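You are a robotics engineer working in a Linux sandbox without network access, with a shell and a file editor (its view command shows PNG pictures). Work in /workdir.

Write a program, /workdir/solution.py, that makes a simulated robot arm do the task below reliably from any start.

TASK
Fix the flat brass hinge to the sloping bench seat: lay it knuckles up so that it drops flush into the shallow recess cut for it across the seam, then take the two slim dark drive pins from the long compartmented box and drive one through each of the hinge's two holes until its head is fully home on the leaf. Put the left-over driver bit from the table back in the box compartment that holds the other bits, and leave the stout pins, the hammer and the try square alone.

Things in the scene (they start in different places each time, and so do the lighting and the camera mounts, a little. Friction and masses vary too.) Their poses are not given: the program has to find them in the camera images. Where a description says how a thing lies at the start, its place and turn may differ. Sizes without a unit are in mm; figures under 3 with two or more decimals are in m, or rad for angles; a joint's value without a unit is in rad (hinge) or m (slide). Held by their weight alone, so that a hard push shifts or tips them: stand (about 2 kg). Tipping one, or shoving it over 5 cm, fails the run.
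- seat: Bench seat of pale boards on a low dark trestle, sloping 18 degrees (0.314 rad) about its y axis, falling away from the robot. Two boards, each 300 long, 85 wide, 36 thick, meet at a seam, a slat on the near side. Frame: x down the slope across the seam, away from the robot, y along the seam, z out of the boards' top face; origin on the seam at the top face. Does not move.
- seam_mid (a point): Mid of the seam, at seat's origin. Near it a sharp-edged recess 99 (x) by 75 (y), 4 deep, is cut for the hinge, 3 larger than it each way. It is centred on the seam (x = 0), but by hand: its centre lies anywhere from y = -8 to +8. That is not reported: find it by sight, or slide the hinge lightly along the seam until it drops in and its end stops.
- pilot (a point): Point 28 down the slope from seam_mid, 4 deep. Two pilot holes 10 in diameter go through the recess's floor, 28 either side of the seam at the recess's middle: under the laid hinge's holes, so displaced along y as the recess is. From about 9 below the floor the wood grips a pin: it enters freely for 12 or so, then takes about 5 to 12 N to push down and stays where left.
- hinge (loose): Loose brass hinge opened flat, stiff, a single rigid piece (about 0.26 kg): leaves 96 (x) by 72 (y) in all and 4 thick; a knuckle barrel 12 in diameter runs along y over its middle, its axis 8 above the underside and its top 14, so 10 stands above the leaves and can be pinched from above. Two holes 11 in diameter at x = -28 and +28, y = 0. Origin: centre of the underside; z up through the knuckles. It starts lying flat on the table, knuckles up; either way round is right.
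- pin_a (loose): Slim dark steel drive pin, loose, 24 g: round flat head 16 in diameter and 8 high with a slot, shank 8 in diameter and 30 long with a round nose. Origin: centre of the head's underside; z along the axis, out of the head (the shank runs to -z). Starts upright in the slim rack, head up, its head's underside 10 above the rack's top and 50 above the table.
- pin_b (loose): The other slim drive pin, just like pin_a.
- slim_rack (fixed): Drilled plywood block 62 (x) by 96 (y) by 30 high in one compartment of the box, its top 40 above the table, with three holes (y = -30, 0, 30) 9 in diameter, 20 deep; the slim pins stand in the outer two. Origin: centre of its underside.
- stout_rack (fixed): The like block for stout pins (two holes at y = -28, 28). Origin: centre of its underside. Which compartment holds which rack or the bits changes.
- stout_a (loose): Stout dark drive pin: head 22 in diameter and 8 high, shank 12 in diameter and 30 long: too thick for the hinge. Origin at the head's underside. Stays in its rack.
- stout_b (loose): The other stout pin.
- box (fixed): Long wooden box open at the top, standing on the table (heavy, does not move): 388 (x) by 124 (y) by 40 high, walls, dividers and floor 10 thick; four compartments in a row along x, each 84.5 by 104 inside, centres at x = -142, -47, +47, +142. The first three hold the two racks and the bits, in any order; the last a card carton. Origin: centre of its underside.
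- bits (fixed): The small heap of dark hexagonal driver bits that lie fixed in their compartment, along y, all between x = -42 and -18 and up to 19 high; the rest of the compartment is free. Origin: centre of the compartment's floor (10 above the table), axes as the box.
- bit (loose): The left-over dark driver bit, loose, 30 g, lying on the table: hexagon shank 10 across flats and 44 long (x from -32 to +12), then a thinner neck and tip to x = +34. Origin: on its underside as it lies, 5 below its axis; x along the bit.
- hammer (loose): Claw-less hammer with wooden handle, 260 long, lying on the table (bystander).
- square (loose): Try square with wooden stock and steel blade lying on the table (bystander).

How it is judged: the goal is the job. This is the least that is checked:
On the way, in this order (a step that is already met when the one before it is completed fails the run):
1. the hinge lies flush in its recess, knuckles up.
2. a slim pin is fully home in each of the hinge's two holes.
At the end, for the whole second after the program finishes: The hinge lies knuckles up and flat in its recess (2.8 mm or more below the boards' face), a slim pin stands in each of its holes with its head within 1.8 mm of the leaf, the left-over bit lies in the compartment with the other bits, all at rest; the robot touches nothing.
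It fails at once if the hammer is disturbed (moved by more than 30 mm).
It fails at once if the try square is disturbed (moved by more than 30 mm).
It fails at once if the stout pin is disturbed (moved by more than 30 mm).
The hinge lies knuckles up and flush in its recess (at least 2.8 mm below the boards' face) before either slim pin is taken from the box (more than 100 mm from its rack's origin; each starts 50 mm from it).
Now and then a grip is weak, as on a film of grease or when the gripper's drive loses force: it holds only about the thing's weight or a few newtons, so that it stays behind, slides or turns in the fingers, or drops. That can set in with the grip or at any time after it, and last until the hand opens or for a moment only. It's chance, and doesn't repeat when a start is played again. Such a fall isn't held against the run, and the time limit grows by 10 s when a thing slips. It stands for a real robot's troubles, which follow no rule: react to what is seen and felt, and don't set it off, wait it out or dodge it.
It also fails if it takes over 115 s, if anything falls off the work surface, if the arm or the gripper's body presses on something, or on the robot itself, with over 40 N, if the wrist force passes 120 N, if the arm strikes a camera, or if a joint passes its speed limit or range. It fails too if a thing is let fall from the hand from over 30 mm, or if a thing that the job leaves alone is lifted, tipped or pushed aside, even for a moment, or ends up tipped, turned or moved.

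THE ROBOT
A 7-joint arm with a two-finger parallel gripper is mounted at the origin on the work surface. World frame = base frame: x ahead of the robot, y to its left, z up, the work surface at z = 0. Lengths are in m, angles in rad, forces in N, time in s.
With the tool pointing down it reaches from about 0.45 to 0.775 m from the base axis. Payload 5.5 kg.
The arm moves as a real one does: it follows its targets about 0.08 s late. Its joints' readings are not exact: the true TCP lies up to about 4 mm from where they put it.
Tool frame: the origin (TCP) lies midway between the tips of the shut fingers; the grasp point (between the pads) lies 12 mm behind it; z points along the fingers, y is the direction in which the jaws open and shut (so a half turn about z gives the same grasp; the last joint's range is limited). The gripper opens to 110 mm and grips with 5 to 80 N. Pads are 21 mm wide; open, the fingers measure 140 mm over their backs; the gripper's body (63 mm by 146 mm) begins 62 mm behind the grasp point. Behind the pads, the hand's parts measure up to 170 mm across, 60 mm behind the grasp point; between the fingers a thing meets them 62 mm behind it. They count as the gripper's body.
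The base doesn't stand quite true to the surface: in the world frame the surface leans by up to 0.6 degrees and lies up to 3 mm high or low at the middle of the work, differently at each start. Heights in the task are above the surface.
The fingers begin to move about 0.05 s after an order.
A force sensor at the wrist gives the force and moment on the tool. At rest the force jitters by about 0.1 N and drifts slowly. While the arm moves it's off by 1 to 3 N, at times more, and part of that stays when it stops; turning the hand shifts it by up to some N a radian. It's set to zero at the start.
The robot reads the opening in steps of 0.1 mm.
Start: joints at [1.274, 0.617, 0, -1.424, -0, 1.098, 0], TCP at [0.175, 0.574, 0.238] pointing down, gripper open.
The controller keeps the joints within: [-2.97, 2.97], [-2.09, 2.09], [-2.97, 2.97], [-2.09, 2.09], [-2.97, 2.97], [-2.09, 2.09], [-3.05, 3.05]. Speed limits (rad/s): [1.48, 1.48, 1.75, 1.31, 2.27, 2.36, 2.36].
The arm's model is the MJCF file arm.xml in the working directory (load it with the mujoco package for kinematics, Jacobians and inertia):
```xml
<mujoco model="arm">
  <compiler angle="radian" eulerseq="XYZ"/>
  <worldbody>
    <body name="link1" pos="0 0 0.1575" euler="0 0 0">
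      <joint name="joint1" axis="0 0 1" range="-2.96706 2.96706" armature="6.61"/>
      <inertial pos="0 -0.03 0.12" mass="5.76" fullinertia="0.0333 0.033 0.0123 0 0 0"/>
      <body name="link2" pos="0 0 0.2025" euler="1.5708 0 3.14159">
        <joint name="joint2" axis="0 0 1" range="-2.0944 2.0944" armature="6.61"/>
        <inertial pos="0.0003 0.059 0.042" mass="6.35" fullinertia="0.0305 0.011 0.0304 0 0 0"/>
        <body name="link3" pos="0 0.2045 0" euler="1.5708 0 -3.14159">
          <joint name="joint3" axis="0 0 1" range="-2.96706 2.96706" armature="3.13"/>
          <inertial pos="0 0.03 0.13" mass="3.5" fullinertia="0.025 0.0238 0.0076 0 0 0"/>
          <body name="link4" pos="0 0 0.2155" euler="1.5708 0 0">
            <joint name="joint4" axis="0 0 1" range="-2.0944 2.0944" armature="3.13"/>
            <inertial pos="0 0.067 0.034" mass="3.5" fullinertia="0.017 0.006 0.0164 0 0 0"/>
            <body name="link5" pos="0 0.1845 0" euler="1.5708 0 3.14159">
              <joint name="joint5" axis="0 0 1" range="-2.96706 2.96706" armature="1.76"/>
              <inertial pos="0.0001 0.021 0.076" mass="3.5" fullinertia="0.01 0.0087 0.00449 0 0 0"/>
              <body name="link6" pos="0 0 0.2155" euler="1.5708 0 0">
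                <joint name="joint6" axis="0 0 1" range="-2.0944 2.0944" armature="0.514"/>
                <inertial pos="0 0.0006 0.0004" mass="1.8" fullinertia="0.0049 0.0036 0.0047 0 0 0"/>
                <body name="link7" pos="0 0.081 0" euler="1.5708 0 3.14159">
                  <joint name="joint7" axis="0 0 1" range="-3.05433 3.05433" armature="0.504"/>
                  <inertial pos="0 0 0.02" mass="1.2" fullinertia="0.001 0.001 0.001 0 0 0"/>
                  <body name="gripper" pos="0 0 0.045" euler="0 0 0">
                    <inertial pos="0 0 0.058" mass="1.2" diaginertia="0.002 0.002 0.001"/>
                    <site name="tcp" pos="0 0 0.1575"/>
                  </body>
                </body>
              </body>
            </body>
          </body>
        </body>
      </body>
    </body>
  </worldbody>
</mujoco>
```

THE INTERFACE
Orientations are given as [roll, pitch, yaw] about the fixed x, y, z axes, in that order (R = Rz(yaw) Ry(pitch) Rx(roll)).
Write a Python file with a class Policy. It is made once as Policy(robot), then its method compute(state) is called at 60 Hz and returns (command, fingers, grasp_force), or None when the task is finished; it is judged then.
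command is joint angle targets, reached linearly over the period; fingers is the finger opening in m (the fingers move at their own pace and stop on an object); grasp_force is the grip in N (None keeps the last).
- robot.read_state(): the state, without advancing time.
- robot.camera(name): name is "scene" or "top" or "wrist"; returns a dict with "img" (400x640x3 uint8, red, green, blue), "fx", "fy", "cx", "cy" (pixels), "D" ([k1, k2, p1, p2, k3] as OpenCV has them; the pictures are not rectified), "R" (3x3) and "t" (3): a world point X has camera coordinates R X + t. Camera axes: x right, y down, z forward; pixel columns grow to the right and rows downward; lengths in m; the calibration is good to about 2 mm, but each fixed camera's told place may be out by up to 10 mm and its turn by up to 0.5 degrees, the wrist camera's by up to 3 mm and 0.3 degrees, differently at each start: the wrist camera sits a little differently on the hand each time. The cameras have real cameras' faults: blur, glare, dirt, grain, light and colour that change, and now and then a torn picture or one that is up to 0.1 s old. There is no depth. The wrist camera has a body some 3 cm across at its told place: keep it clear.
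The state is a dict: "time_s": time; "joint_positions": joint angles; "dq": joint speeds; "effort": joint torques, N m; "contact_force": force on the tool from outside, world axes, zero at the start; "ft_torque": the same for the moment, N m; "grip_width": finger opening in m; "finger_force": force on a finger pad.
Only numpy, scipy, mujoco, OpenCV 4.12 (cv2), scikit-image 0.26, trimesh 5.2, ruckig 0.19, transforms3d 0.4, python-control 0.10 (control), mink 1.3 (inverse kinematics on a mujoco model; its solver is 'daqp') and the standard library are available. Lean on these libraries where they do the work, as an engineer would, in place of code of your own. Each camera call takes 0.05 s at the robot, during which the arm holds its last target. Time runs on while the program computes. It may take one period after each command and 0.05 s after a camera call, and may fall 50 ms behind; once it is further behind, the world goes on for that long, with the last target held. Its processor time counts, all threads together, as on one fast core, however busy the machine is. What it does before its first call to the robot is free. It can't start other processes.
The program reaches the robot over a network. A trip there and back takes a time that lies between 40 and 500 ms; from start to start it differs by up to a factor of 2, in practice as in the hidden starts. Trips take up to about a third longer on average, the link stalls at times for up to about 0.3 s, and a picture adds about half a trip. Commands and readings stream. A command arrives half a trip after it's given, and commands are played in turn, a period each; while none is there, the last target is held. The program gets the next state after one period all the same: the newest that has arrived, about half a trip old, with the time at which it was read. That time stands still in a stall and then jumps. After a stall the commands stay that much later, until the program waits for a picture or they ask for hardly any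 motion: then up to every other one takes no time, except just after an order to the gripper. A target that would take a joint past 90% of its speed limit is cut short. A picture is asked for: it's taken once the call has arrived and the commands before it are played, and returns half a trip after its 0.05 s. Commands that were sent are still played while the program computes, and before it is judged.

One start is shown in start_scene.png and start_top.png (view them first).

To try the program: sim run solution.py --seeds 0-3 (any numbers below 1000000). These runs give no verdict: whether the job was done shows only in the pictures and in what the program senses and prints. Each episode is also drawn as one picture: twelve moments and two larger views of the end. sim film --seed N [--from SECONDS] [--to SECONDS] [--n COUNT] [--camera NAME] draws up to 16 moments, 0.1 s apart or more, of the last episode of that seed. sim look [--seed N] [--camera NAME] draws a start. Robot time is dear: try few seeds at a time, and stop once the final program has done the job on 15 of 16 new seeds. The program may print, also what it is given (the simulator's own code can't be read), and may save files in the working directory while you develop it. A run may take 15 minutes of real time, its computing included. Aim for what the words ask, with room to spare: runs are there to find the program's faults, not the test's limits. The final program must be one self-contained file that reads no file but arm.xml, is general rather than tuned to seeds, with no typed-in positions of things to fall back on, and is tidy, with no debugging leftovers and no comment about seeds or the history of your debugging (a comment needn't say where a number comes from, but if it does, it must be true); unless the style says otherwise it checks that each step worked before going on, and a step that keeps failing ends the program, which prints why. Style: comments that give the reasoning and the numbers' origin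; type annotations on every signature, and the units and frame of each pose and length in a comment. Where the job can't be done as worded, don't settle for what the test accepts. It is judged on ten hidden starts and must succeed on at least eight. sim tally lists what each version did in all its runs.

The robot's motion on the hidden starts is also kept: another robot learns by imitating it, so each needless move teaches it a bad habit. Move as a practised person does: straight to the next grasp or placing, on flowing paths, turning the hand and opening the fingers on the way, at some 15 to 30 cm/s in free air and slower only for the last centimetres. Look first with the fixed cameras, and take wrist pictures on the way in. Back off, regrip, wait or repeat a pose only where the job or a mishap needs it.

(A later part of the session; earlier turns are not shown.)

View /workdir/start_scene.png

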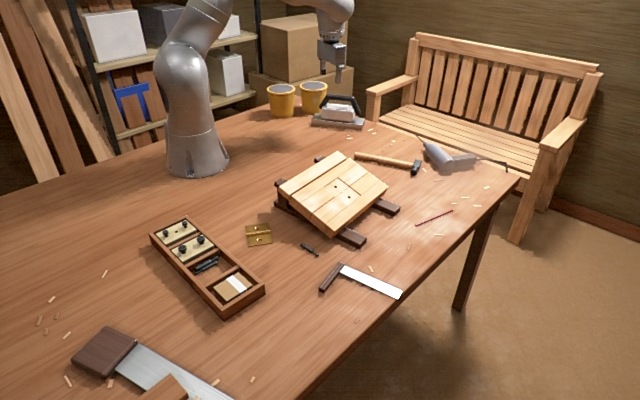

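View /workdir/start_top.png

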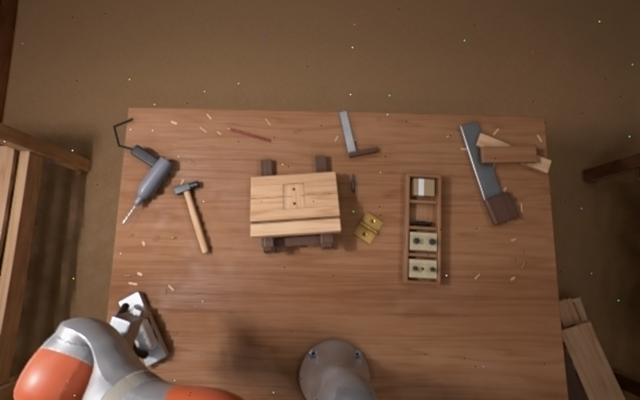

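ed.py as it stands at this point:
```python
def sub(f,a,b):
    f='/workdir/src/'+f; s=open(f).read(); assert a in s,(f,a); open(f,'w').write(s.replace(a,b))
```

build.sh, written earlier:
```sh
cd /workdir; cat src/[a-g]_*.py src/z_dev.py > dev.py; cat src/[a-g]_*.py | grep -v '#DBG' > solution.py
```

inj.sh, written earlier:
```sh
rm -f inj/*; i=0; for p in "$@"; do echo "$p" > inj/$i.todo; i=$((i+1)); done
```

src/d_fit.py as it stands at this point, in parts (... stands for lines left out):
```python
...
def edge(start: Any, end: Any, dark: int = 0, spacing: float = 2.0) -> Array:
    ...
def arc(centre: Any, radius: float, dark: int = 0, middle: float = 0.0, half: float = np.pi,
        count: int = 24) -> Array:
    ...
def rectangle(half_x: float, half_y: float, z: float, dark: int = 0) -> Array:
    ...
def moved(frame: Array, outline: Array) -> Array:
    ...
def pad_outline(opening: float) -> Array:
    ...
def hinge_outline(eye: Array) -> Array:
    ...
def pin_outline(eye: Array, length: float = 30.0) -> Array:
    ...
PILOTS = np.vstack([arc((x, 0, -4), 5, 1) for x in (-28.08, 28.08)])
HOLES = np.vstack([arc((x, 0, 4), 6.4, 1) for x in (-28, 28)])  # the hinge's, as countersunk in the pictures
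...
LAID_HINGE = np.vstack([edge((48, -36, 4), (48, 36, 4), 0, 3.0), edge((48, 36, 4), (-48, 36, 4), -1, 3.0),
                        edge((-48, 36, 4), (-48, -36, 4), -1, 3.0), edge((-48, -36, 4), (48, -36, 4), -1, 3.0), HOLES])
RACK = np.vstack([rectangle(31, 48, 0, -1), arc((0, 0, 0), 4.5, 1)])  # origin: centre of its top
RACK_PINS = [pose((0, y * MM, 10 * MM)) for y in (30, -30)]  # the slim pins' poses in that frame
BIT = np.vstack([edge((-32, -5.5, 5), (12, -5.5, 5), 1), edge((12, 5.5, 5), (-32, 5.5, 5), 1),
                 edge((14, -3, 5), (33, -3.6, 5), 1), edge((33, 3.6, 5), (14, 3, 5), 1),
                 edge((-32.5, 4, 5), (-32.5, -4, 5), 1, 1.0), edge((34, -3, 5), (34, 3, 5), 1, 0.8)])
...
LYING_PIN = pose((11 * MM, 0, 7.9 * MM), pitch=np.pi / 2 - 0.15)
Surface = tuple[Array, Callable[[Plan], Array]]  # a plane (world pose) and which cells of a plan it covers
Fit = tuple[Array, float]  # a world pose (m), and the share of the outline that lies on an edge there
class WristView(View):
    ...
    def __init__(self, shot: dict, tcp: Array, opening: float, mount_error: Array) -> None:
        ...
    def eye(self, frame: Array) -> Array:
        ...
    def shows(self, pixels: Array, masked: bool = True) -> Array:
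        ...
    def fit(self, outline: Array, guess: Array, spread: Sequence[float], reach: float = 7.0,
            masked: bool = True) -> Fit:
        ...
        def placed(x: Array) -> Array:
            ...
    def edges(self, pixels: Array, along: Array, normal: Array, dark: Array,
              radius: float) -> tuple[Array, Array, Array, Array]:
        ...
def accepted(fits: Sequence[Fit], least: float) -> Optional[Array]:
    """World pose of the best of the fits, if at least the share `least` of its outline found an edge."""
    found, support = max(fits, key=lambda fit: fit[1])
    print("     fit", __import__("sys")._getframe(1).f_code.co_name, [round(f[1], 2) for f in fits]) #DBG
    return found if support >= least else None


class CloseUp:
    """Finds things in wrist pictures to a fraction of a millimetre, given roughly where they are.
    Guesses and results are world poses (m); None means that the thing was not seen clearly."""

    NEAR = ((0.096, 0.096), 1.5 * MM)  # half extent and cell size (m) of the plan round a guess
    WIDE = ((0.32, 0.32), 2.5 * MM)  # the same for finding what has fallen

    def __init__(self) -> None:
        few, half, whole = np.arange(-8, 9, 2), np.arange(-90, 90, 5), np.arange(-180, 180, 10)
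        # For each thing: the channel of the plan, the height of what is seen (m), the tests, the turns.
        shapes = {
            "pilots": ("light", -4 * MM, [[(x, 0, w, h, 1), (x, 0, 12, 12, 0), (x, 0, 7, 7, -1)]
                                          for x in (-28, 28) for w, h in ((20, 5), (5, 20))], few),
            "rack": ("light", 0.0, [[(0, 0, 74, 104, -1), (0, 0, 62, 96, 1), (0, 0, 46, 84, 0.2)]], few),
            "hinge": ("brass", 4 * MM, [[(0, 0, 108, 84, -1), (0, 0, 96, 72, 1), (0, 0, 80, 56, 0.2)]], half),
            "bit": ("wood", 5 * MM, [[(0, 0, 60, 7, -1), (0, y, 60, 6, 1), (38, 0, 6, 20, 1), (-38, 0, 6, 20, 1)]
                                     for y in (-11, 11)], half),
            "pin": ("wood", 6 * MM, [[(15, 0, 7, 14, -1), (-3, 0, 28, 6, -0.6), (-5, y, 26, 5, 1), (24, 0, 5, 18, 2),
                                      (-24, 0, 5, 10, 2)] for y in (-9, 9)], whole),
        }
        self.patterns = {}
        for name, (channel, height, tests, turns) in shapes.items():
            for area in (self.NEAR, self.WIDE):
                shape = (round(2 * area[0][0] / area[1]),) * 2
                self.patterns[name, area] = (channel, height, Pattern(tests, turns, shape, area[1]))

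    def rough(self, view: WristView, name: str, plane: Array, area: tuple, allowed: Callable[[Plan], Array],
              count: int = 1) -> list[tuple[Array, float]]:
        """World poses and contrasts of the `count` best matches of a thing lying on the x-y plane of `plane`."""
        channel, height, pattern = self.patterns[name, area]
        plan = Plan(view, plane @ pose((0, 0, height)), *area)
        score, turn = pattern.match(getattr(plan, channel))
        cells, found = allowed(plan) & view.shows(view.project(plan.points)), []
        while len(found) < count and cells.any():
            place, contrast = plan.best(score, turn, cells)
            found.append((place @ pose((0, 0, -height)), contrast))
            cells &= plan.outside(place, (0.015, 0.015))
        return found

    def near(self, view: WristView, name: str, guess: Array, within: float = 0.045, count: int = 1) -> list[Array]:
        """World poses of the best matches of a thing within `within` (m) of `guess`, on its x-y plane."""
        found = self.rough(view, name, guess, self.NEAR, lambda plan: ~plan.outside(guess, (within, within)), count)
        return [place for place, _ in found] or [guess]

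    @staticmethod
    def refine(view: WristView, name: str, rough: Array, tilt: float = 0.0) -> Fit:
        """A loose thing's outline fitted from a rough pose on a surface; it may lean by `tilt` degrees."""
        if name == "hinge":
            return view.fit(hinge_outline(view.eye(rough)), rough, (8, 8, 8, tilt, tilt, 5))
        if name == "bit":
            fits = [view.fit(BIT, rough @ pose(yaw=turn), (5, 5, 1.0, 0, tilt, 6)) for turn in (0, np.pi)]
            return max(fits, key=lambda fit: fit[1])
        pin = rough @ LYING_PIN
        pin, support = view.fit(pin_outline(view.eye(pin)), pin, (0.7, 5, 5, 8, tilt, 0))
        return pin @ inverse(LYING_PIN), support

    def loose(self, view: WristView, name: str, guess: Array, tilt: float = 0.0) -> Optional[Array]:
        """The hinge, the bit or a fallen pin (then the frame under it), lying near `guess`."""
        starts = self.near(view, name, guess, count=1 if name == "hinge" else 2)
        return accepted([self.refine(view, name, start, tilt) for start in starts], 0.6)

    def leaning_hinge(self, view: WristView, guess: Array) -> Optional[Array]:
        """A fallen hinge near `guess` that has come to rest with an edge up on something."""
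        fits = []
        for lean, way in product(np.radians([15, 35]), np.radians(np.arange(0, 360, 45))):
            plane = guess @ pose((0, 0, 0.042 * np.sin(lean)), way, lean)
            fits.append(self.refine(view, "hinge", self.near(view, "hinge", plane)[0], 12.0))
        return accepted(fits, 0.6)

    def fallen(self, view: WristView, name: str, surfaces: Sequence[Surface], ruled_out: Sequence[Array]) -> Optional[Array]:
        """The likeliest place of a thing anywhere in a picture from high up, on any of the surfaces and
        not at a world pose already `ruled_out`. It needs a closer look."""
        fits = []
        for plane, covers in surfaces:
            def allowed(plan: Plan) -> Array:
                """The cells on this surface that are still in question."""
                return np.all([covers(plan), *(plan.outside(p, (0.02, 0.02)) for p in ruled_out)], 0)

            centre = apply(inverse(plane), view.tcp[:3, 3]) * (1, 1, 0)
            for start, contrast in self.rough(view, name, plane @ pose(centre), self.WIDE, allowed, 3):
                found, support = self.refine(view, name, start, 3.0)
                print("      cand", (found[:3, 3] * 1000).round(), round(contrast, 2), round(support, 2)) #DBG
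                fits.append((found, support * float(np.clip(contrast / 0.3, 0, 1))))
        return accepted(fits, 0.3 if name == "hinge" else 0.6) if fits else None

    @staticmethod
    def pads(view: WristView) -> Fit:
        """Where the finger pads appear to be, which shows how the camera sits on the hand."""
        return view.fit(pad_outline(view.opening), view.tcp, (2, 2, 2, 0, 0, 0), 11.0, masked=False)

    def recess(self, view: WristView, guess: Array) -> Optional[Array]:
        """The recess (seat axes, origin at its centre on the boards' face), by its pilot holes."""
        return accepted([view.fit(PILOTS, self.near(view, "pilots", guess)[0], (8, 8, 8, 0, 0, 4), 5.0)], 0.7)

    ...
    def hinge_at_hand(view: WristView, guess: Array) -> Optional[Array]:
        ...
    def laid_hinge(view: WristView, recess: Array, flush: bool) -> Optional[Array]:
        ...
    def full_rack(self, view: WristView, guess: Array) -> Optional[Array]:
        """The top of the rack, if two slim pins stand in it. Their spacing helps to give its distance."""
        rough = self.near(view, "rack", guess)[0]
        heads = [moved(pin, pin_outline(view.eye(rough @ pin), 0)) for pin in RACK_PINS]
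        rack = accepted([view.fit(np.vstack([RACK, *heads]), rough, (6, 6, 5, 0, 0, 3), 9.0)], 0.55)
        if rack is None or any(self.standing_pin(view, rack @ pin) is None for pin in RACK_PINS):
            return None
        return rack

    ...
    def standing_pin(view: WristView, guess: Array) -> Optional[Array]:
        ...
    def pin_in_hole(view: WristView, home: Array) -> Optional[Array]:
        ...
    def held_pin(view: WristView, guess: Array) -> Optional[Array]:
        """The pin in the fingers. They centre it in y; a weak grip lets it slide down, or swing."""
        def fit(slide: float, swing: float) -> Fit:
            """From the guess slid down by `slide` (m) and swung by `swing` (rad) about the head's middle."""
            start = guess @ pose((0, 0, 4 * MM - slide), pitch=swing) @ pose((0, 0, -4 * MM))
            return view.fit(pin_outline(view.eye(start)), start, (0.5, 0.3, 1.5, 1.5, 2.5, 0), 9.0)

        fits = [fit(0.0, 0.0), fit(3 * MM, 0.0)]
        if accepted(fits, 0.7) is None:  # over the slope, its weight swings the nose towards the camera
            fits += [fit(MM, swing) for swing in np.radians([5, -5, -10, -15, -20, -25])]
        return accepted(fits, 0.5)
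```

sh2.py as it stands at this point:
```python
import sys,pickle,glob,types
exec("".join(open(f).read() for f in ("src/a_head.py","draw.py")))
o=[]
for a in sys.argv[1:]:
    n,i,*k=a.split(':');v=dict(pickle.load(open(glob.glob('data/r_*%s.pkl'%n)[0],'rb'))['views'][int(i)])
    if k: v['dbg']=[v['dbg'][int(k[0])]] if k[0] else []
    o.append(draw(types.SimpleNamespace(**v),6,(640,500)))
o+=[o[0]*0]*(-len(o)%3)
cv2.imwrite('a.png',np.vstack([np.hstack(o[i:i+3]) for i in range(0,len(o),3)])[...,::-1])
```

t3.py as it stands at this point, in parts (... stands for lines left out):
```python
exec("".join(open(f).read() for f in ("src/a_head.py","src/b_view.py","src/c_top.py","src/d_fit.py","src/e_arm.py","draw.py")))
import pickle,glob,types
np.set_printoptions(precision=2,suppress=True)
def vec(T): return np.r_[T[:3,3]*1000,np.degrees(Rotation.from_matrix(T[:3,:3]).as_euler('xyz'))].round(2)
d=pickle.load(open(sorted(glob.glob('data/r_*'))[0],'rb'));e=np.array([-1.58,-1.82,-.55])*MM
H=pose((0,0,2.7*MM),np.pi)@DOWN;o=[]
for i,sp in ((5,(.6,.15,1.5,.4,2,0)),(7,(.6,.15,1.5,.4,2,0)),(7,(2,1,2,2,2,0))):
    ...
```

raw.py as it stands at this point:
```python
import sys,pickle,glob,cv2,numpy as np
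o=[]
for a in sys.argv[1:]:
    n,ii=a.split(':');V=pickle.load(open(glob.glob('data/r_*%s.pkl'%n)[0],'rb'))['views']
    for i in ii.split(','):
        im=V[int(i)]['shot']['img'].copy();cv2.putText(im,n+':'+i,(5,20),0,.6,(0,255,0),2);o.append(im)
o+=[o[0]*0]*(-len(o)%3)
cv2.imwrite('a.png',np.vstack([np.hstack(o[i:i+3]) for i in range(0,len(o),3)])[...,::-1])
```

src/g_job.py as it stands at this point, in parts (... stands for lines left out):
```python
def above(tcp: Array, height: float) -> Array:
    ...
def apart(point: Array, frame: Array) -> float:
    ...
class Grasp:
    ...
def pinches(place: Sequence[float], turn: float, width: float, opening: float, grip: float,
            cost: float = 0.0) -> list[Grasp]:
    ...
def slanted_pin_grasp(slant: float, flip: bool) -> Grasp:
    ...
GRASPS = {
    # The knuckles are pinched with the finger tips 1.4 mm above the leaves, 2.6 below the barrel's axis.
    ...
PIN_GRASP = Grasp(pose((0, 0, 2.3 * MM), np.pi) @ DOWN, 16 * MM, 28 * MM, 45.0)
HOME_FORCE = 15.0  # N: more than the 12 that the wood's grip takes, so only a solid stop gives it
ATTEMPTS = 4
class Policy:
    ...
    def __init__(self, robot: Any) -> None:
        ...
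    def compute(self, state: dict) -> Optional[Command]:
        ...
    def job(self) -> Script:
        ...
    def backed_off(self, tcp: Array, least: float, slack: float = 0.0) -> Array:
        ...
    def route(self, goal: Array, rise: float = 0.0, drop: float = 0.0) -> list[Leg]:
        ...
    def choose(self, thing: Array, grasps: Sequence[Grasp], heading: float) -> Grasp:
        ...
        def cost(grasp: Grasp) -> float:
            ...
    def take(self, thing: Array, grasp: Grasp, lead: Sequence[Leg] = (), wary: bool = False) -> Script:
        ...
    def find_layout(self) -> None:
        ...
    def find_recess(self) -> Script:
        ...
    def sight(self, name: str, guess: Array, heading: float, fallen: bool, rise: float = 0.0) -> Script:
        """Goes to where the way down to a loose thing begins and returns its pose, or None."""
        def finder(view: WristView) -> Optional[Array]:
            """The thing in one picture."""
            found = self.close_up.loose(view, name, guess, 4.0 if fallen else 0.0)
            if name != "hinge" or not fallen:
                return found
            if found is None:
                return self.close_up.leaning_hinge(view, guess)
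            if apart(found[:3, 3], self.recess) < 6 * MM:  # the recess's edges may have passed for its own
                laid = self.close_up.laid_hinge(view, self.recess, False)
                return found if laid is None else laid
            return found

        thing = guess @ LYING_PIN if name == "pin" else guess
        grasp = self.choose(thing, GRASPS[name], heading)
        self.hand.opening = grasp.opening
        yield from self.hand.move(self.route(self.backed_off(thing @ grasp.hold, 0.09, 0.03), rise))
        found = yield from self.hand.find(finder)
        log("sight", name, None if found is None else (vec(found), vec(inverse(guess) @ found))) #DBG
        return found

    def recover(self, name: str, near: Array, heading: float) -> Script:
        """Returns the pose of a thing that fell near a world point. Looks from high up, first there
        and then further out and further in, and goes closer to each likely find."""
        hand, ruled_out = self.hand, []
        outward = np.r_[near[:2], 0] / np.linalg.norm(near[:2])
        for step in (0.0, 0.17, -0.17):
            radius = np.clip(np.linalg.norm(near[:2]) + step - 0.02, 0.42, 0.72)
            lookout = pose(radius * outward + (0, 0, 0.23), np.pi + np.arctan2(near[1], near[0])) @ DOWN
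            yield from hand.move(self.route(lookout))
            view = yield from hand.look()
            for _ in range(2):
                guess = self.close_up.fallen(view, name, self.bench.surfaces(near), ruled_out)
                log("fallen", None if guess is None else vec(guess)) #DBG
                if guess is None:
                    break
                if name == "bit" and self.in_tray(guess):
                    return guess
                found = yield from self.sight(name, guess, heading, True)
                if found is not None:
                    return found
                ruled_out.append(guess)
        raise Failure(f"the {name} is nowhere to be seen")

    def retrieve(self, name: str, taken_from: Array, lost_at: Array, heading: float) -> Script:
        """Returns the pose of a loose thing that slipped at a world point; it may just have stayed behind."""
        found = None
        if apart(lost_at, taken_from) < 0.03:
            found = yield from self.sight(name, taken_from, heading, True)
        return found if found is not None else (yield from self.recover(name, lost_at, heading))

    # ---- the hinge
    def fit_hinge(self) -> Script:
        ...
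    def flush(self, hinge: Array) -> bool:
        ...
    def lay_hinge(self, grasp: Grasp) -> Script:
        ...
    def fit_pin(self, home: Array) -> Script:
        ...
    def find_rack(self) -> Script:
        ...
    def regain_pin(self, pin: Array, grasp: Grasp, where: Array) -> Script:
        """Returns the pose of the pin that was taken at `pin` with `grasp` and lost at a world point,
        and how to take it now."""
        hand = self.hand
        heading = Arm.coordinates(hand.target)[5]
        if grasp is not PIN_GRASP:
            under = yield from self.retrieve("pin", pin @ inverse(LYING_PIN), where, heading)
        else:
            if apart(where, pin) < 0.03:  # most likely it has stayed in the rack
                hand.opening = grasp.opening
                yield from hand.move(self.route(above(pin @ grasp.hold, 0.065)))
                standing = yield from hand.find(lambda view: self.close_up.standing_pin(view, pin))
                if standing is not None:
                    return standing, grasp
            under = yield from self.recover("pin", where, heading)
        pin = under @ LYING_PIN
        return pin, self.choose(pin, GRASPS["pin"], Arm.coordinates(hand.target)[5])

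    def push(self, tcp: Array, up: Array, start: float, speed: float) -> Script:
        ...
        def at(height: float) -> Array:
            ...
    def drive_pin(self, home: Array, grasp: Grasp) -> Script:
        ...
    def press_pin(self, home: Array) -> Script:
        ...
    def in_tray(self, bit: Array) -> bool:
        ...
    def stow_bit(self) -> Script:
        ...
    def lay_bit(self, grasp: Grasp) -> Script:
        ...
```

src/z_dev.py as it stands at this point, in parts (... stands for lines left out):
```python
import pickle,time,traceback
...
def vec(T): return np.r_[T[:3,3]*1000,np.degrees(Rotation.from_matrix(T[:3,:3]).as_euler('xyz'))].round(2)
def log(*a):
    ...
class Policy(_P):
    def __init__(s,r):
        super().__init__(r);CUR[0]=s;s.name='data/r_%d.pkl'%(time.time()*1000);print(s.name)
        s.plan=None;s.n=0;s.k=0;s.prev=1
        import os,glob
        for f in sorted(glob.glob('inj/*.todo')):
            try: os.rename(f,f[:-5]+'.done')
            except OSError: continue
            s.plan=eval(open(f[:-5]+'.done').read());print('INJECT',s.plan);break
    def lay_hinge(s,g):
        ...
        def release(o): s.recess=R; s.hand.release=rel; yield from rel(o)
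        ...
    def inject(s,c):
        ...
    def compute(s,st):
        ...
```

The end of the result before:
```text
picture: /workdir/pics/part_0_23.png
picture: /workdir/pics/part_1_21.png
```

```bash
cd /workdir; python - <<'E'
from ed import sub
f='d_fit.py'
sub(f,'''        score, turn = pattern.match(getattr(plan, channel))
        cells, found = allowed(plan) & view.shows(view.project(plan.points)), []
''','''        image, shown = getattr(plan, channel), view.shows(view.project(plan.points))
        if not shown.any():
            return []
        image[~shown] = np.median(image[shown])  # so that the hand itself matches nothing
        score, turn = pattern.match(image)
        cells, found = allowed(plan) & shown, []
''')
E
cat > t5.py <<'E'
exec("".join(open(f).read() for f in ("src/a_head.py","src/b_view.py","src/c_top.py","src/d_fit.py","src/e_arm.py","draw.py")))
import pickle,glob,types
np.set_printoptions(precision=2,suppress=True,linewidth=160)
def vec(T): return None if T is None else np.r_[T[:3,3]*1000,np.degrees(Rotation.from_matrix(T[:3,:3]).as_euler('xyz'))].round(2)
C=CloseUp();o=[]
def get(n,i):
    d=pickle.load(open(glob.glob('data/r_*%s.pkl'%n)[0],'rb'));v=d['views'][i];return WristView(v['shot'],v['tcp'],v['opening'],d['err']),d['recess']
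for n,i,name in (('957178',6,'pin'),('212080',7,'pin'),('212080',12,'pin'),('212235',6,'pin'),('957131',2,'hinge'),('211728',7,'hinge')):
    v,R=get(n,i);print(n,i,v.tcp[:3,3])
    for p,c in C.rough(v,name,pose((*v.tcp[:2,3],R[2,3]-.08)),C.WIDE,lambda p:p.outside(R,(.12,.15)),6):
        T,s=C.refine(v,name,p,3);print('  ',vec(T),round(c,2),round(s,2))
    o.append(draw(v,2,(800,500)))
for i in (4,5):
    v,R=get('211558',i)
    for p,c in C.rough(v,'hinge',R,C.NEAR,lambda p:~p.outside(R,(.045,.045)),3):
        T,s=C.refine(v,'hinge',p,4);print('  ',vec(inverse(R)@p),vec(inverse(R)@T),round(c,2),round(s,2))
    print(vec(inverse(R)@C.laid_hinge(v,R,False)))
cv2.imwrite('a.png',np.vstack([np.hstack(o[i:i+2]) for i in range(0,len(o),2)])[...,::-1])
E
python t5.py
```

View /workdir/a.png

```text
957178 6 [ 0.55 -0.06  0.23]
   [ 549.68 -332.37   -2.53   -0.07   -0.1  -179.55] 1.7 0.69
   [ 548.66 -363.86   -3.5    -1.07   -0.92  146.4 ] 1.64 0.55
   [ 548.6  -342.4    -2.87    0.26   -0.14  178.29] 1.61 0.73
   [ 555.61 -305.76   -3.95    1.04   -1.12 -176.04] 1.36 0.52
   [ 536.41 -320.67   -3.19   -0.89    0.68   76.35] 1.32 0.62
   [ 361.55 -323.18   -4.45    0.54    0.15 -133.62] 1.31 0.28
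212080 7 [0.59 0.14 0.23]
   [ 669.47 -150.92   -2.02    0.55    0.47  156.16] 0.97 0.57
   [ 685.61 -170.13   -2.39    0.23    0.17   88.42] 0.87 0.31
   [ 691.46 -137.92   -3.17    0.09   -0.19 -110.59] 0.83 0.23
   [ 647.95 -156.13   -2.91   -0.56   -0.04   43.7 ] 0.79 0.33
   [ 658.5  -130.35   -3.19    0.54   -0.31  -93.45] 0.76 0.28
   [ 698.41 -158.53   -1.63    0.7     0.14  165.28] 0.71 0.5
212080 12 [0.7  0.16 0.23]
   [ 753.44  145.52   -2.11    0.73   -0.23 -144.67] 1.03 0.57
   [ 665.77 -151.76   -1.88    0.3    -0.11  158.01] 0.85 0.42
   [ 798.57 -139.4    -1.42    0.89    0.76  -96.43] 0.83 0.35
   [734.78 145.41  -2.15   0.73  -1.24 -34.2 ] 0.71 0.44
   [ 680.44 -135.17   -2.84    0.31   -0.54 -101.94] 0.71 0.26
   [ 653.54 -133.37   -3.01    0.17   -0.09  -81.11] 0.7 0.18
212235 6 [ 0.57 -0.29  0.23]
   [ 621.38 -272.44   -4.14   -0.13    0.48  -89.07] 2.47 0.43
   [ 635.96 -274.69   -3.61   -0.44    0.82 -176.78] 1.94 0.38
   [ 676.03  -56.43   -3.56   -2.      1.79 -163.74] 1.88 0.65
   [ 717.77 -248.87   -3.8     0.03    1.43  -90.25] 1.73 0.31
   [ 610.27 -269.9    -3.62   -0.01    0.72    0.1 ] 1.7 0.31
   [ 714.97 -263.7    -3.37    0.02   -1.6    -0.08] 1.67 0.7
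957131 2 [ 0.53 -0.06  0.23]
   [ 532.5  -102.97   -0.79   -0.88   -1.27  -25.2 ] 0.31 0.94
   [529.63 -86.77   4.82  -0.1   -0.26  64.84] 0.21 0.31
   [ 519.57 -110.29    7.25    1.29   -0.9    64.61] 0.21 0.38
   [548.22 -96.98  -0.25   0.41   0.23  64.54] 0.2 0.33
   [ 537.8  -119.02    3.13    0.32    0.18   64.64] 0.18 0.34
   [540.37 -84.95  -4.34   0.51   0.18 -25.07] 0.17 0.42
211728 7 [0.68 0.22 0.23]
   [773.37 184.67  -4.07   0.07  -0.48 -35.74] 0.42 0.96
   [757.9  195.58  -5.7    0.05   0.01 -35.84] 0.28 0.44
   [794.56 169.39  -3.82   0.03  -0.37 -35.68] 0.26 0.32
   [648.5  193.67  -9.18   0.76   0.4  -89.78] 0.25 0.48
   [649.7  248.73  -6.34  -1.17   0.43 -89.76] 0.24 0.53
   [746.28 203.92  -6.42  -0.41   0.09 -36.01] 0.24 0.38
   [-36.    1.5  -0.   -0.    0.    0. ] [-38.35  -0.95  -5.55   1.27  -3.02  -0.83] 0.31 0.49
   [ 0.   1.5 -0.  -0.   0.   0. ] [ 1.6   3.65 -1.49  2.87 -0.51 -0.24] 0.29 0.78
   [-36.  -13.5  -0.   -0.    0.    0. ] [-38.4   -9.93  -6.3    2.37  -2.05  -1.19] 0.26 0.41
     fit laid_hinge [0.75]
[ 1.63  3.47 -1.7   1.49 -0.59 -0.27]
   [-0.  3. -0. -0.  0.  0.] [ 1.5   4.04 -0.86  2.95 -0.36 -0.19] 0.34 0.83
   [ 15.   10.5  -0.    0.    0.  -90. ] [ 18.6   13.25  -9.61   3.55   0.83 -91.37] 0.24 0.47
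   [ 15.  -6.   0.   0.   0. -90.] [ 12.68  -4.05  -3.03   5.36  -2.7  -94.32] 0.23 0.45
     fit laid_hinge [0.69]
[ 1.54  4.02 -1.02  2.64 -0.42 -0.21]
```

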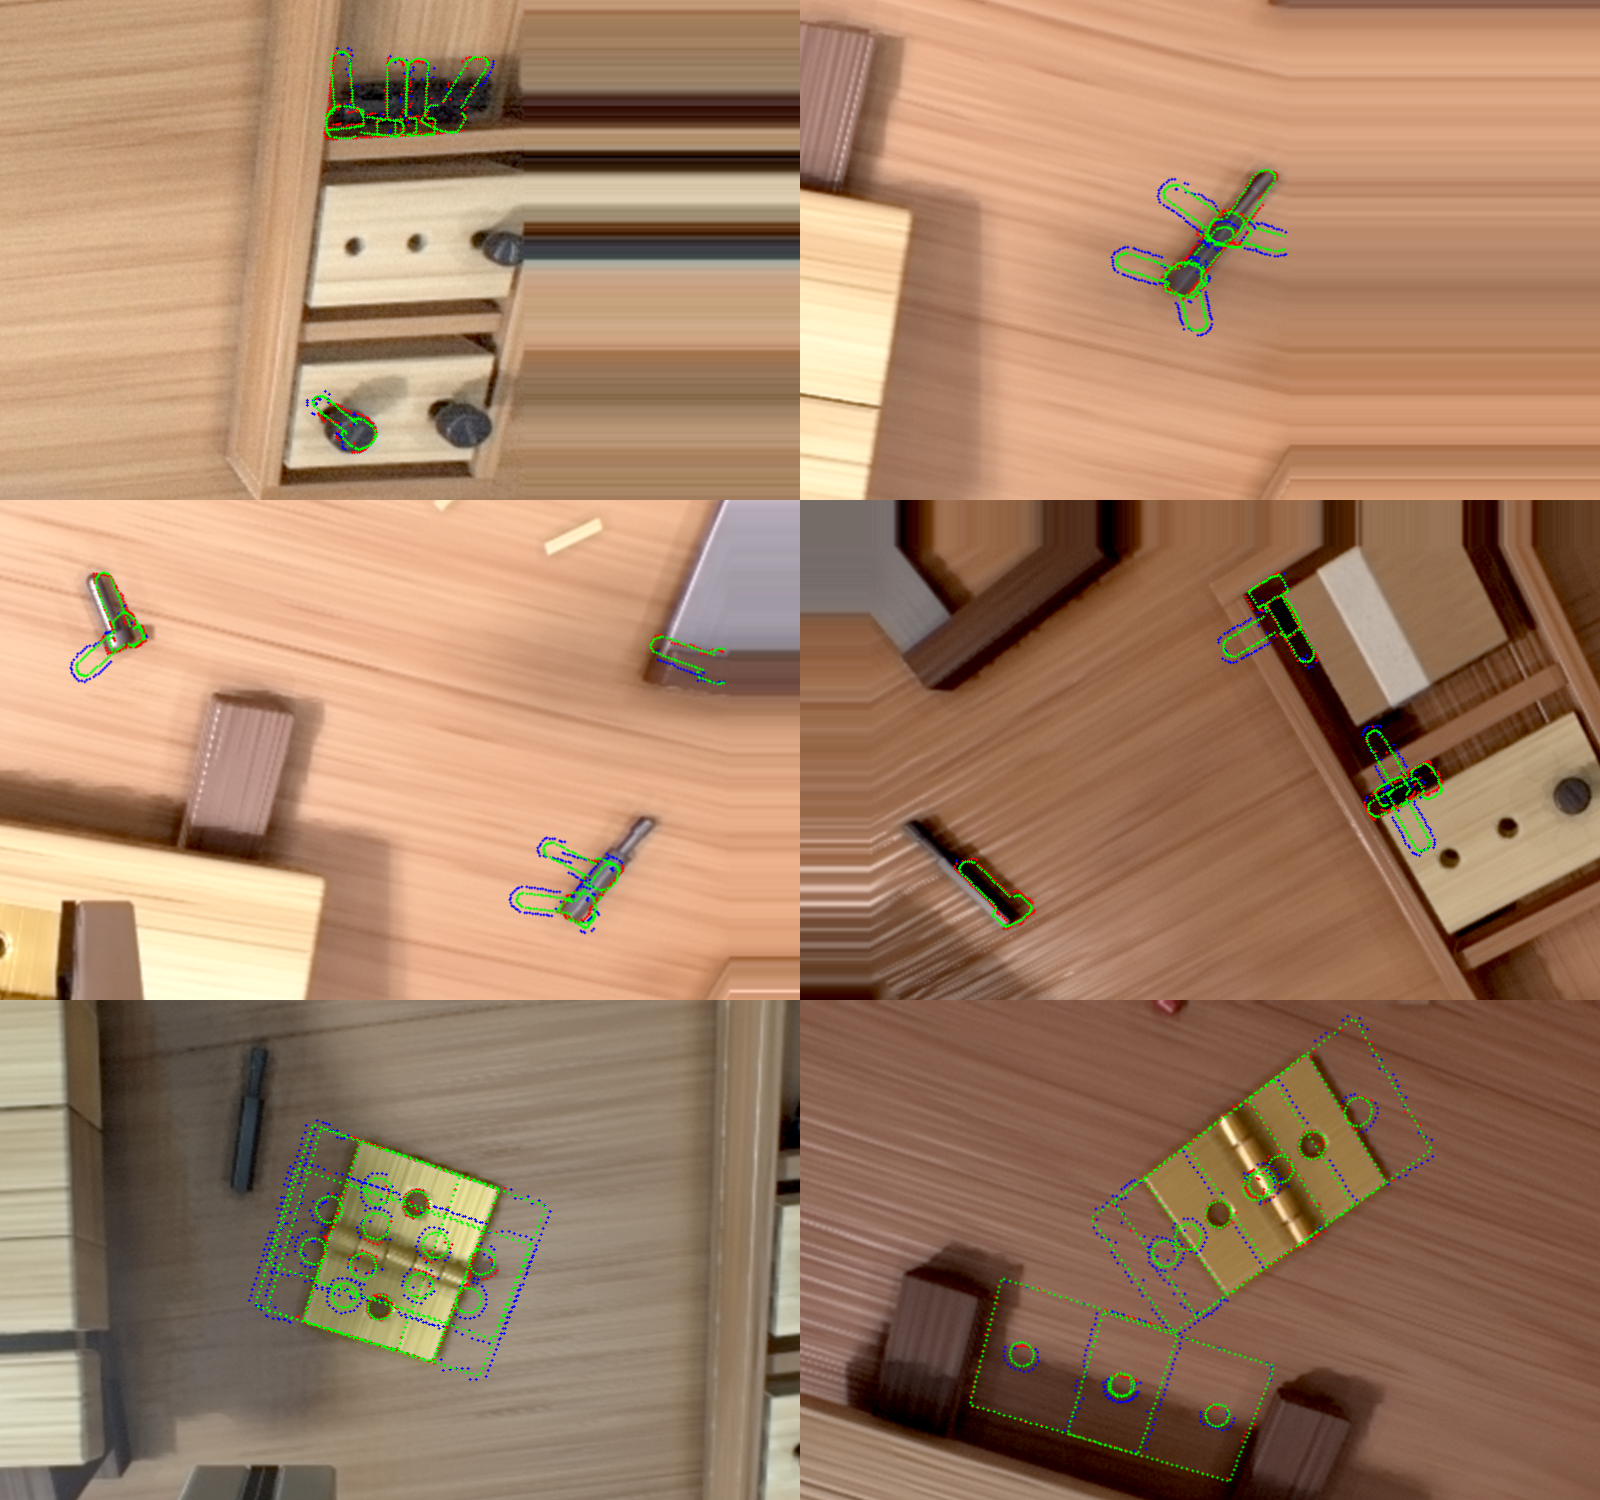

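```bash
cd /workdir; python - <<'E'
from ed import sub
f='d_fit.py'
s=open('src/d_fit.py').read();i=s.index('            "bit": ("wood"');j=s.index("        }\n        self.patterns")
s=s[:i]+'''            "bit": ("wood", 5 * MM, [[(0, 0, 60, 7, -1), beside] for beside in
                                     ((0, 12, 60, 6, 1), (0, -12, 60, 6, 1), (40, 0, 6, 12, 1), (-40, 0, 6, 12, 1))], half),
            "pin": ("wood", 6 * MM, [[shank, beside] for beside in ((-6, 10, 24, 5, 1), (-6, -10, 24, 5, 1), (-26, 0, 6, 10, 1))]
                    + [[head, beside] for beside in ((27, 0, 5, 16, 1), (15, 15, 8, 4, 1), (15, -15, 8, 4, 1))], whole),
'''+s[j:]
s=s.replace("        # For each thing: the channel","        shank, head = (-4, 0, 26, 6, -1), (15, 0, 7, 13, -1)\n        # For each thing: the channel")
i=s.index("    def loose(");j=s.index("    def leaning_hinge")
s=s[:i]+'''    def loose(self, view: WristView, name: str, guess: Array, tilt: float = 0.0) -> Optional[Array]:
        """The hinge, the bit or a fallen pin (then the frame under it), lying near `guess`."""
        fits = [(guess, 0.0)]
        for start, contrast in self.rough(view, name, guess, self.NEAR, lambda plan: ~plan.outside(guess, (0.045, 0.045)), 3):
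            if contrast > 0.12 and max(support for _, support in fits) < 0.8:
                fits.append(self.refine(view, name, start, tilt))
                print("      near", round(contrast, 2)) #DBG
        return accepted(fits, 0.55)

'''+s[j:]
i=s.index("    def near(");j=s.index("    @staticmethod\n    def refine")
s=s[:i]+'''    def near(self, view: WristView, name: str, guess: Array) -> Array:
        """The best match of a thing within 45 mm of `guess`, on its x-y plane."""
        found = self.rough(view, name, guess, self.NEAR, lambda plan: ~plan.outside(guess, (0.045, 0.045)))
        return found[0][0] if found else guess

'''+s[j:]
i=s.index("    def fallen(");j=s.index("    @staticmethod\n    def pads")
s=s[:i]+'''    def fallen(self, view: WristView, name: str, surfaces: Sequence[Surface], others: Sequence[Array]) -> list[Fit]:
        """Where a thing may lie in a picture from high up: on any of the surfaces, but not at the poses
        of `others`. Each place comes with a merit of up to 1, the best first, and needs a closer look."""
        fits = []
        for plane, covers in surfaces:
            def allowed(plan: Plan) -> Array:
                """The cells on this surface that are in question."""
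                return np.all([covers(plan), *(plan.outside(other, (0.018, 0.018)) for other in others)], 0)

            centre = apply(inverse(plane), view.tcp[:3, 3]) * (1, 1, 0)
            for start, contrast in self.rough(view, name, plane @ pose(centre), self.WIDE, allowed, 3):
                if contrast > 0.15:
                    found, support = self.refine(view, name, start, 3.0)
                    print("      cand", (found[:3, 3] * 1000).round(), round(contrast, 2), round(support, 2)) #DBG
                    fits.append((found, support * min(contrast / (0.3 if name == "hinge" else 0.6), 1.0)))
        return sorted(fits, key=lambda fit: -fit[1])

'''+s[j:]
s=s.replace('plane)[0], 12.0))\n        return accepted(fits, 0.6)','plane), 12.0))\n        return accepted(fits, 0.72)').replace('"pilots", guess)[0]','"pilots", guess)').replace('"rack", guess)[0]','"rack", guess)')
s=s.replace('''        if accepted(fits, 0.7) is None:''','''        if max(support for _, support in fits) < 0.7:''')
open('src/d_fit.py','w').write(s)

s=open('src/g_job.py').read();i=s.index("    def recover(");j=s.index("    def retrieve(")
s=s[:i]+'''    def recover(self, name: str, near: Array, heading: float) -> Script:
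        """Returns the pose of a thing that fell near a world point. Looks from high up, first there and
        then further out and further in; goes closer at once to a clear find, afterwards to doubtful ones."""
        hand, doubtful = self.hand, []
        hand.opening = 0.0  # shut fingers hide the least
        others = [*self.stock, self.layout.bits[0]] if name == "pin" else []
        bearing = np.arctan2(near[1], near[0])
        for step in (-0.02, 0.15, -0.19):
            radius = np.clip(np.hypot(near[0], near[1]) + step, 0.42, 0.72)
            yield from hand.move(self.route(pose(yaw=bearing) @ pose((radius, 0, 0.23), np.pi) @ DOWN))
            finds = self.close_up.fallen((yield from hand.look()), name, self.bench.surfaces(near), others)
            if finds and finds[0][1] > 0.7:
                guess, _ = finds.pop(0)
                if name == "bit" and self.in_tray(guess):
                    return guess
                found = yield from self.sight(name, guess, heading, True)
                if found is not None:
                    return found
            doubtful += [find for find in finds if find[1] > 0.3]
        for guess, _ in sorted(doubtful, key=lambda find: -find[1])[:3]:
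            found = yield from self.sight(name, guess, heading, True)
            if found is not None:
                return found
        raise Failure(f"the {name} is nowhere to be seen")

'''+s[j:]
open('src/g_job.py','w').write(s)
f='g_job.py'
sub(f,"if apart(lost_at, taken_from) < 0.03:","if apart(lost_at, taken_from) < 0.05:")
sub(f,"if apart(where, pin) < 0.03:  # most likely it has stayed in the rack","if apart(where, pin) < 0.1:  # the loss shows late: it may well have dropped back into its hole")
sub(f,'''        grasp = self.choose(thing, GRASPS[name], heading)
        self.hand.opening''','''        grasp = self.choose(thing, GRASPS[name], heading)
        self.hand.opening''')
E
sed -i "s/,lambda p:p.outside(R,(.12,.15)),6)/,lambda p:p.points[...,0]>0,5)/" t5.py; python t5.py | head -26
```

```text
957178 6 [ 0.55 -0.06  0.23]
   [587.74 -70.29  -3.06   0.58  -0.13  46.22] 1.06 0.97
   [683.69 -47.19  -2.99   0.79   0.38 124.53] 0.96 0.49
   [ 553.37 -372.78   -3.43    0.07    1.52  119.44] 0.74 0.44
   [ 360.36 -321.62   -4.03    0.34   -0.39 -132.17] 0.72 0.28
   [ 353.74 -328.78   -2.45    1.14   -1.98   43.89] 0.66 0.53
212080 7 [0.59 0.14 0.23]
   [ 669.25 -150.54   -1.94    1.39    1.01  169.71] 0.99 0.34
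   [ 652.94 -148.31   -2.6     0.83   -0.63    4.87] 0.65 0.24
   [ 695.28 -157.5    -1.41   -0.8     1.32  -23.75] 0.61 0.48
   [646.09 269.82  -2.18  -0.43  -0.48  92.7 ] 0.41 0.52
   [ 718.04 -158.94   -2.3     0.32   -0.16 -162.06] 0.35 0.15
212080 12 [0.7  0.16 0.23]
   [ 753.1   145.7    -1.53    0.76    0.01 -145.01] 0.99 0.59
   [ 665.93 -151.47   -1.55    0.31   -0.21  157.97] 0.92 0.42
   [ 650.98 -146.44   -2.16   -1.41    1.51  -18.81] 0.52 0.19
   [742.91 138.19  -2.07   2.07   0.34  46.01] 0.5 0.4
   [631.96 268.6   -1.81  -1.99   1.2  -75.04] 0.49 0.57
212235 6 [ 0.57 -0.29  0.23]
   [ 625.65 -280.09   -4.08    1.1    -0.47   93.1 ] 2.52 0.52
   [ 676.03  -56.43   -3.56   -2.      1.79 -163.74] 2.03 0.65
   [ 621.47 -272.13   -3.3     1.21   -0.01  -87.96] 1.87 0.43
   [ 715.03 -263.43   -3.72    1.64   -1.36    0.7 ] 1.59 0.73
   [702.48 -50.34  -3.97  -0.68   0.06  34.5 ] 1.39 0.4
957131 2 [ 0.53 -0.06  0.23]
   [ 532.5  -102.97   -0.79   -0.88   -1.27  -25.2 ] 0.31 0.94
```

```bash
cd /workdir; python - <<'E'
from ed import sub
sub('g_job.py','''        others = [*self.stock, self.layout.bits[0]] if name == "pin" else []
''','''        others = []
        if name == "pin":  # the pin that still stands in the rack and the bit look too much like it
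            others = self.stock + [self.layout.bits[0] @ pose((x, 0, 0)) for x in (-0.02, 0.02)]
''')
sub('z_dev.py',"for f in sorted(glob.glob('inj/*.todo')):","for f in sorted(glob.glob('inj/*.todo')):")
E
sh inj.sh "{'off':(0,3.5,0),5:0.9}" "{2:2.05}" "{3:0.75,5:1.3}" "{3:1.9}"; sh build.sh; sim run dev.py --seeds 24-27 | grep -v -E "fit (standing_pin|recess|full_rack|laid|held_pin|hinge_at)|cand.* 0\.[0-3][0-9]?$"
```

```text
seed 24: ran (54.07 s, 0.7 s of it while the program computed)
  peaks (forces smoothed over 0.04 s; joint_speed as a share of its limit): {'wrist_N': 30.54, 'joint_speed': 0.7}
  printed:
    data/r_1799218497606.pkl
    INJECT {'off': (0, 3.5, 0), 5: 0.9}
    3.5 mount [ 2.02 -2.09 -1.8 ] 0.91 recess [544.53 194.64  76.81]
    3.5 grasp 0.0 0.012 [46.31 60.79]
          near 0.41
         fit loose [0.0, 0.89]
    5.4 sight hinge (array([566.78, -62.66,  -2.78,   0.  ,   0.  ,  28.22]), array([  7.97, -10.79,   0.41,   0.  ,   0.  ,   3.22]))
    5.4 grasp 0.0 0.012 [40.24 59.3 ]
    9.1 held hinge [ 0.19  0.69 -0.65  0.51 -0.56  0.04]
    10.2 met 2.8466660439203615
    The hinge does not lie flush; laying it again.
    11.3 grasp 0.0 0.012 [57.  65.4]
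          near 0.22
         fit loose [0.0, 0.83]
    12.5 sight hinge (array([545.46, 197.68,  74.21,   1.96,  17.44,   1.53]), array([ 1.78,  3.01, -2.15,  2.11, -0.55, -0.36]))
    12.5 flush [ 1.78  3.01 -2.15  2.11 -0.55 -0.36] 3.6299832833279444
    12.5 grasp 0.0 0.012 [54.49 67.21]
    16.2 held hinge [ 0.05  1.08 -0.7   1.42 -0.45 -0.01]
    17.6 met None
    18.2 flush [ 1.48 -0.28 -3.89  0.11  0.01 -0.09] 0.1851665338102042
    21.1 rack [-6.07 -6.65 -2.41  0.    0.    0.48] [-3.19 -2.78 -5.04]
    25.2 held pin [-0.19 -0.09  0.24  0.32  0.26  0.  ] hinge [2.22 0.2 ]
    27.9 push -0.41908196908201
    34.7 held pin [-0.29 -0.17  0.27  0.09  0.17  0.  ] hinge [2.36 0.31]
    37.3 push 0.08112520869489864
    37.5 grasp 0.0 0.01 [45.5  34.87]
          near 1.27
         fit loose [0.0, 0.9]
    39.9 sight bit (array([ 695.2 , -107.17,   -3.79,    0.  ,    0.  ,  -54.95]), array([ 3.55, -6.67,  0.09,  0.  ,  0.  , -4.95]))
    39.9 grasp 0.0 0.01 [44.13 29.17]
    At 42.6 s the load slipped from the fingers.
          cand [ 695. -125.   -4.] 1.18 0.96
          cand [ 686. -107.   -4.] 0.67 0.6
          cand [ 359. -357.   -4.] 0.51 0.4
    44.1 grasp 0.0 0.01 [39.9  23.28]
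          near 1.17
         fit loose [0.0, 0.97]
    45.9 sight bit (array([ 693.57, -124.87,   -3.73,   -0.  ,    3.89,  -64.43]), array([-0.43, -1.04,  0.29, -0.  ,  4.06,  0.56]))
    45.9 grasp 0.0 0.01 [37.54 16.92]
         fit <lambda> [0.82]
    52.6 stowed [-0.17  0.08  0.12  0.    0.   -0.12]
    Done: hinge laid, both pins home, bit put away.
seed 25: ran (68.89 s, 0.97 s of it while the program computed)
  peaks (forces smoothed over 0.04 s; joint_speed as a share of its limit): {'wrist_N': 33.13, 'joint_speed': 0.7}
  printed:
    data/r_1799218499106.pkl
    INJECT {3: 0.75, 5: 1.3}
    4.0 mount [-1.66 -1.72 -0.46] 0.86 recess [602.2  159.24  75.  ]
    4.0 grasp 0.0 0.012 [40.19 20.4 ]
          near 0.33
         fit loose [0.0, 0.84]
    6.2 sight hinge (array([ 525.18, -149.03,   -1.52,    0.  ,    0.  ,  -14.02]), array([7.16, 2.92, 3.48, 0.  , 0.  , 0.98]))
    6.2 grasp 0.0 0.012 [41.44 25.4 ]
    10.2 held hinge [-0.17  0.49 -0.26  0.28  0.58  0.11]
    11.6 met None
    12.3 flush [ 0.86 -0.03 -4.43  0.11  0.13 -0.04] -0.24902387485215538
    15.2 rack [-0.7  -2.65 -0.37  0.    0.    0.21] [-5.   -1.52 -1.26]
    19.3 held pin [-0.26 -0.19  0.11 -0.18  0.69  0.  ] hinge [2.27 0.16]
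    22.3 push -0.5563683016038329
    At 27.1 s the load slipped from the fingers.
    33.1 held pin [-0.17  0.14  0.64  2.9   3.39  0.  ] hinge [1.43 0.43]
    37.1 stood None
         fit pin_in_hole [0.9, 0.95, 0.93, 0.3, 0.4]
    38.5 in hole [0.45 0.42 2.53 0.13 0.14 0.  ]
    Pressing the pin home.
    40.9 push -0.2088903791016178
    40.9 grasp 0.0 0.01 [28.8  78.87]
          near 0.35
          near 0.17
          near 0.14
         fit loose [0.0, 0.24, 0.29, 0.34]
          near 0.35
          near 0.17
          near 0.14
         fit loose [0.0, 0.26, 0.28, 0.32]
    44.3 sight bit None
    44.3 grasp 0.56 0.01 [11.33 48.77]
          near 1.43
         fit loose [0.0, 0.88]
    47.0 sight bit (array([611.56, -52.59,  -3.06,   0.  ,   0.  , -39.17]), array([11.81,  3.64, -0.02,  0.  ,  0.  ,  0.83]))
    47.0 grasp 0.56 0.01 [14.57 50.59]
    At 50.3 s the load slipped from the fingers.
          cand [455.  77.  -2.] 1.47 0.66
          cand [ 514. -232.   -2.] 1.39 0.75
          cand [410. 100.  -2.] 1.1 0.47
          cand [ 617. -275.   39.] 0.72 0.66
          cand [ 617. -291.   39.] 0.69 0.77
          cand [ 419. -291.    9.] 0.21 0.62
          cand [ 420. -280.    9.] 0.16 0.44
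    51.9 grasp 0.0 0.01 [25.9  62.07]
          near 0.97
          near 0.79
          near 0.77
         fit loose [0.0, 0.66, 0.68, 0.86]
    54.0 sight bit (array([ 613.48, -332.76,   38.55,   -0.  ,    2.04,   88.14]), array([ 41.68,  -2.05,  -0.21,   0.  ,   1.97, 179.62]))
    54.0 grasp 0.0 0.01 [26.05 63.27]
    At 57.2 s the load slipped from the fingers.
    57.2 grasp 0.0 0.01 [26.05 63.27]
          near 0.6
          near 0.55
          near 0.52
         fit loose [0.0, 0.65, 0.57, 0.61]
    58.6 sight bit (array([ 634.55, -313.74,   37.83,    0.04,   -2.92,  -92.97]), array([ 19.71, -20.44,  -0.02,   0.  ,  -0.89, 178.89]))
    58.6 grasp 0.0 0.01 [46.63 64.17]
    At 61.7 s the load slipped from the fingers.
    61.7 grasp 0.0 0.01 [46.63 64.17]
          near 0.82
          near 0.76
          near 0.61
         fit loose [0.0, 0.46, 0.55, 0.34]
    63.0 sight bit (array([ 635.54, -309.42,   37.59,   -0.01,   -2.54,  -91.94]), array([-4.37,  0.77, -0.02,  0.  ,  0.39,  1.03]))
    63.0 grasp 0.0 0.01 [43.57 63.71]
    At 66.0 s the load slipped from the fingers.
    66.0 grasp 0.0 0.01 [43.57 63.71]
          near 0.79
          near 0.71
          near 0.67
         fit loose [0.0, 0.64, 0.74, 0.29]
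    67.4 sight bit (array([ 614.8 , -300.83,   37.12,    0.01,    1.64,   87.99]), array([ -7.89, -21.02,  -0.12,   0.  ,  -0.9 , 179.93]))
    Giving up: the bit keeps getting away.
seed 26: ran (44.09 s, 1.8 s of it while the program computed)
  peaks (forces smoothed over 0.04 s; joint_speed as a share of its limit): {'wrist_N': 33.32, 'joint_speed': 0.7}
  printed:
    data/r_1799218499709.pkl
    INJECT {3: 1.9}
    5.0 mount [-2.89 -0.84 -0.82] 0.76 recess [595.55 188.32  73.46]
    5.0 grasp 0.0 0.012 [31.46 84.7 ]
         fit loose [0.0]
         fit loose [0.0]
    7.8 sight hinge None
          cand [489. -77.  -3.] 0.19 0.97
          cand [489. -77.  -4.] 0.19 0.97
    13.2 grasp 0.0 0.012 [40.97 80.65]
         fit loose [0.0]
         fit leaning_hinge [0.9, 0.76, 0.74, 0.74, 0.9, 0.9, 0.9, 0.9, 0.35, 0.22, 0.41, 0.24, 0.35, 0.38, 0.42, 0.38]
    15.2 sight hinge (array([487.65, -77.46,  -2.92,   0.85,   0.07,  13.67]), array([-0.98,  0.05,  0.46, -0.07,  0.63,  0.15]))
    15.2 grasp 0.0 0.012 [38.16 85.18]
    19.7 held hinge [-0.43  0.15 -0.26 -0.26  0.83  0.01]
    21.0 met None
    21.8 flush [ 1.18 -0.05 -3.76 -0.02  0.02  0.13] 0.27469233422913675
    24.9 rack [ 2.41 -1.86 -0.89  0.    0.   -0.44] [-6.54 -2.92 -2.58]
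    29.2 held pin [-0.07 -0.07 -0.26 -0.    0.81 -0.  ] hinge [2.56 0.38]
    32.3 push -0.7136118466003435
    At 38.5 s the load slipped from the fingers.
          cand [ 321. -310.   -4.] 0.92 0.5
          cand [617. -13.  -4.] 0.8 0.9
          cand [508. 214. 100.] 0.36 0.68
          cand [524.  85. 100.] 0.34 0.49
          cand [ 639. -287.   38.] 0.74 0.41
    40.1 grasp 1.92 0.016 [ -4.25 -16.29]
          near 0.71
          near 0.43
          near 0.28
         fit loose [0.0, 0.63, 0.52, 0.13]
    42.5 sight pin (array([619.71,  -9.54,  -5.  ,   0.41,   0.05,  47.14]), array([ 4.39,  0.91, -0.69, -0.07, -0.43,  0.41]))
    42.5 grasp 2.27 0.016 [-4.71 -9.47]
    Giving up: what fell lies where the hand has no room.
seed 27: ran (63.48 s, 1.23 s of it while the program computed)
  peaks (forces smoothed over 0.04 s; joint_speed as a share of its limit): {'wrist_N': 39.48, 'joint_speed': 0.7}
  printed:
    data/r_1799218497931.pkl
    INJECT {2: 2.05}
    4.0 mount [-0.2   1.96 -2.31] 1.0 recess [599.72 160.73  77.96]
    4.0 grasp 0.0 0.012 [35.36 23.36]
          near 0.3
         fit loose [0.0, 0.85]
    6.4 sight hinge (array([ 509.36, -172.3 ,   -3.02,    0.  ,    0.  ,   23.5 ]), array([-5.71,  7.02, -0.98,  0.  ,  0.  , -1.5 ]))
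    6.4 grasp 0.0 0.012 [37.4 25.4]
    10.6 held hinge [-0.15  0.53  0.63  0.49 -0.46  0.04]
    12.0 met None
    12.7 flush [ 1.65 -0.14 -3.72  0.09 -0.04  0.13] 0.3703017639419732
    15.8 rack [ 1.79  0.67  0.31  0.    0.   -0.8 ] [-2.04 -3.02 -2.92]
    At 19.7 s the load slipped from the fingers.
          cand [680. -60.  -2.] 0.55 0.47
          cand [460. 208. 120.] 0.5 0.41
          cand [490.  37. 120.] 0.44 0.42
          cand [612. 131.  75.] 0.35 0.64
          cand [802. 128.  -2.] 1.2 0.93
          cand [678. -60.  -2.] 0.63 0.53
    23.3 grasp 2.27 0.016 [ 7.95 12.97]
          near 1.44
         fit loose [0.0, 1.0]
    26.0 sight pin (array([802.58, 127.34,  -2.37,  -1.3 ,   0.65, 148.84]), array([-0.51, -0.02, -0.02, -0.05,  0.36,  0.35]))
    26.0 grasp 2.27 0.016 [ 8.39 12.29]
    31.3 held pin [  1.23   0.04  -0.32   0.   -19.54  -0.  ] hinge [0. 0.]
    33.8 stood 0.023777293608164583
    The pin has missed the hole; sighting it again.
    35.2 held pin [-0.25  0.09 -0.42 -0.39  3.5  -0.  ] hinge [0. 0.]
    38.6 stood None
         fit pin_in_hole [0.47, 0.35, 0.8, 0.8, 0.74]
    41.8 in hole [-1.28 -1.31 10.99  0.36 -0.1   0.  ]
    Pressing the pin home.
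    44.4 push -1.0676540346338852
    51.2 held pin [-0.16 -0.08  0.1   0.41  0.1   0.  ] hinge [ 0.12 -1.13]
    54.0 push -0.2502798770785159
    54.1 grasp 0.0 0.01 [13.26 77.96]
          near 0.99
         fit loose [0.0, 0.84]
    56.3 sight bit (array([674.31, -64.13,  -2.48,   0.  ,   0.  , -45.35]), array([ 0.33, -0.47,  0.01,  0.  ,  0.  , -5.35]))
    56.3 grasp 0.0 0.01 [15.66 80.29]
         fit <lambda> [0.86]
    62.0 stowed [ 0.39  0.26  0.05  0.    0.   -0.44]
    Done: hinge laid, both pins home, bit put away.
seed 24 drawn, picture: /workdir/pics/film_30_24.png
seed 25 drawn, picture: /workdir/pics/film_30_25.png
seed 26 drawn, picture: /workdir/pics/film_30_26.png
seed 27 drawn, picture: /workdir/pics/film_30_27.png
4 run
```

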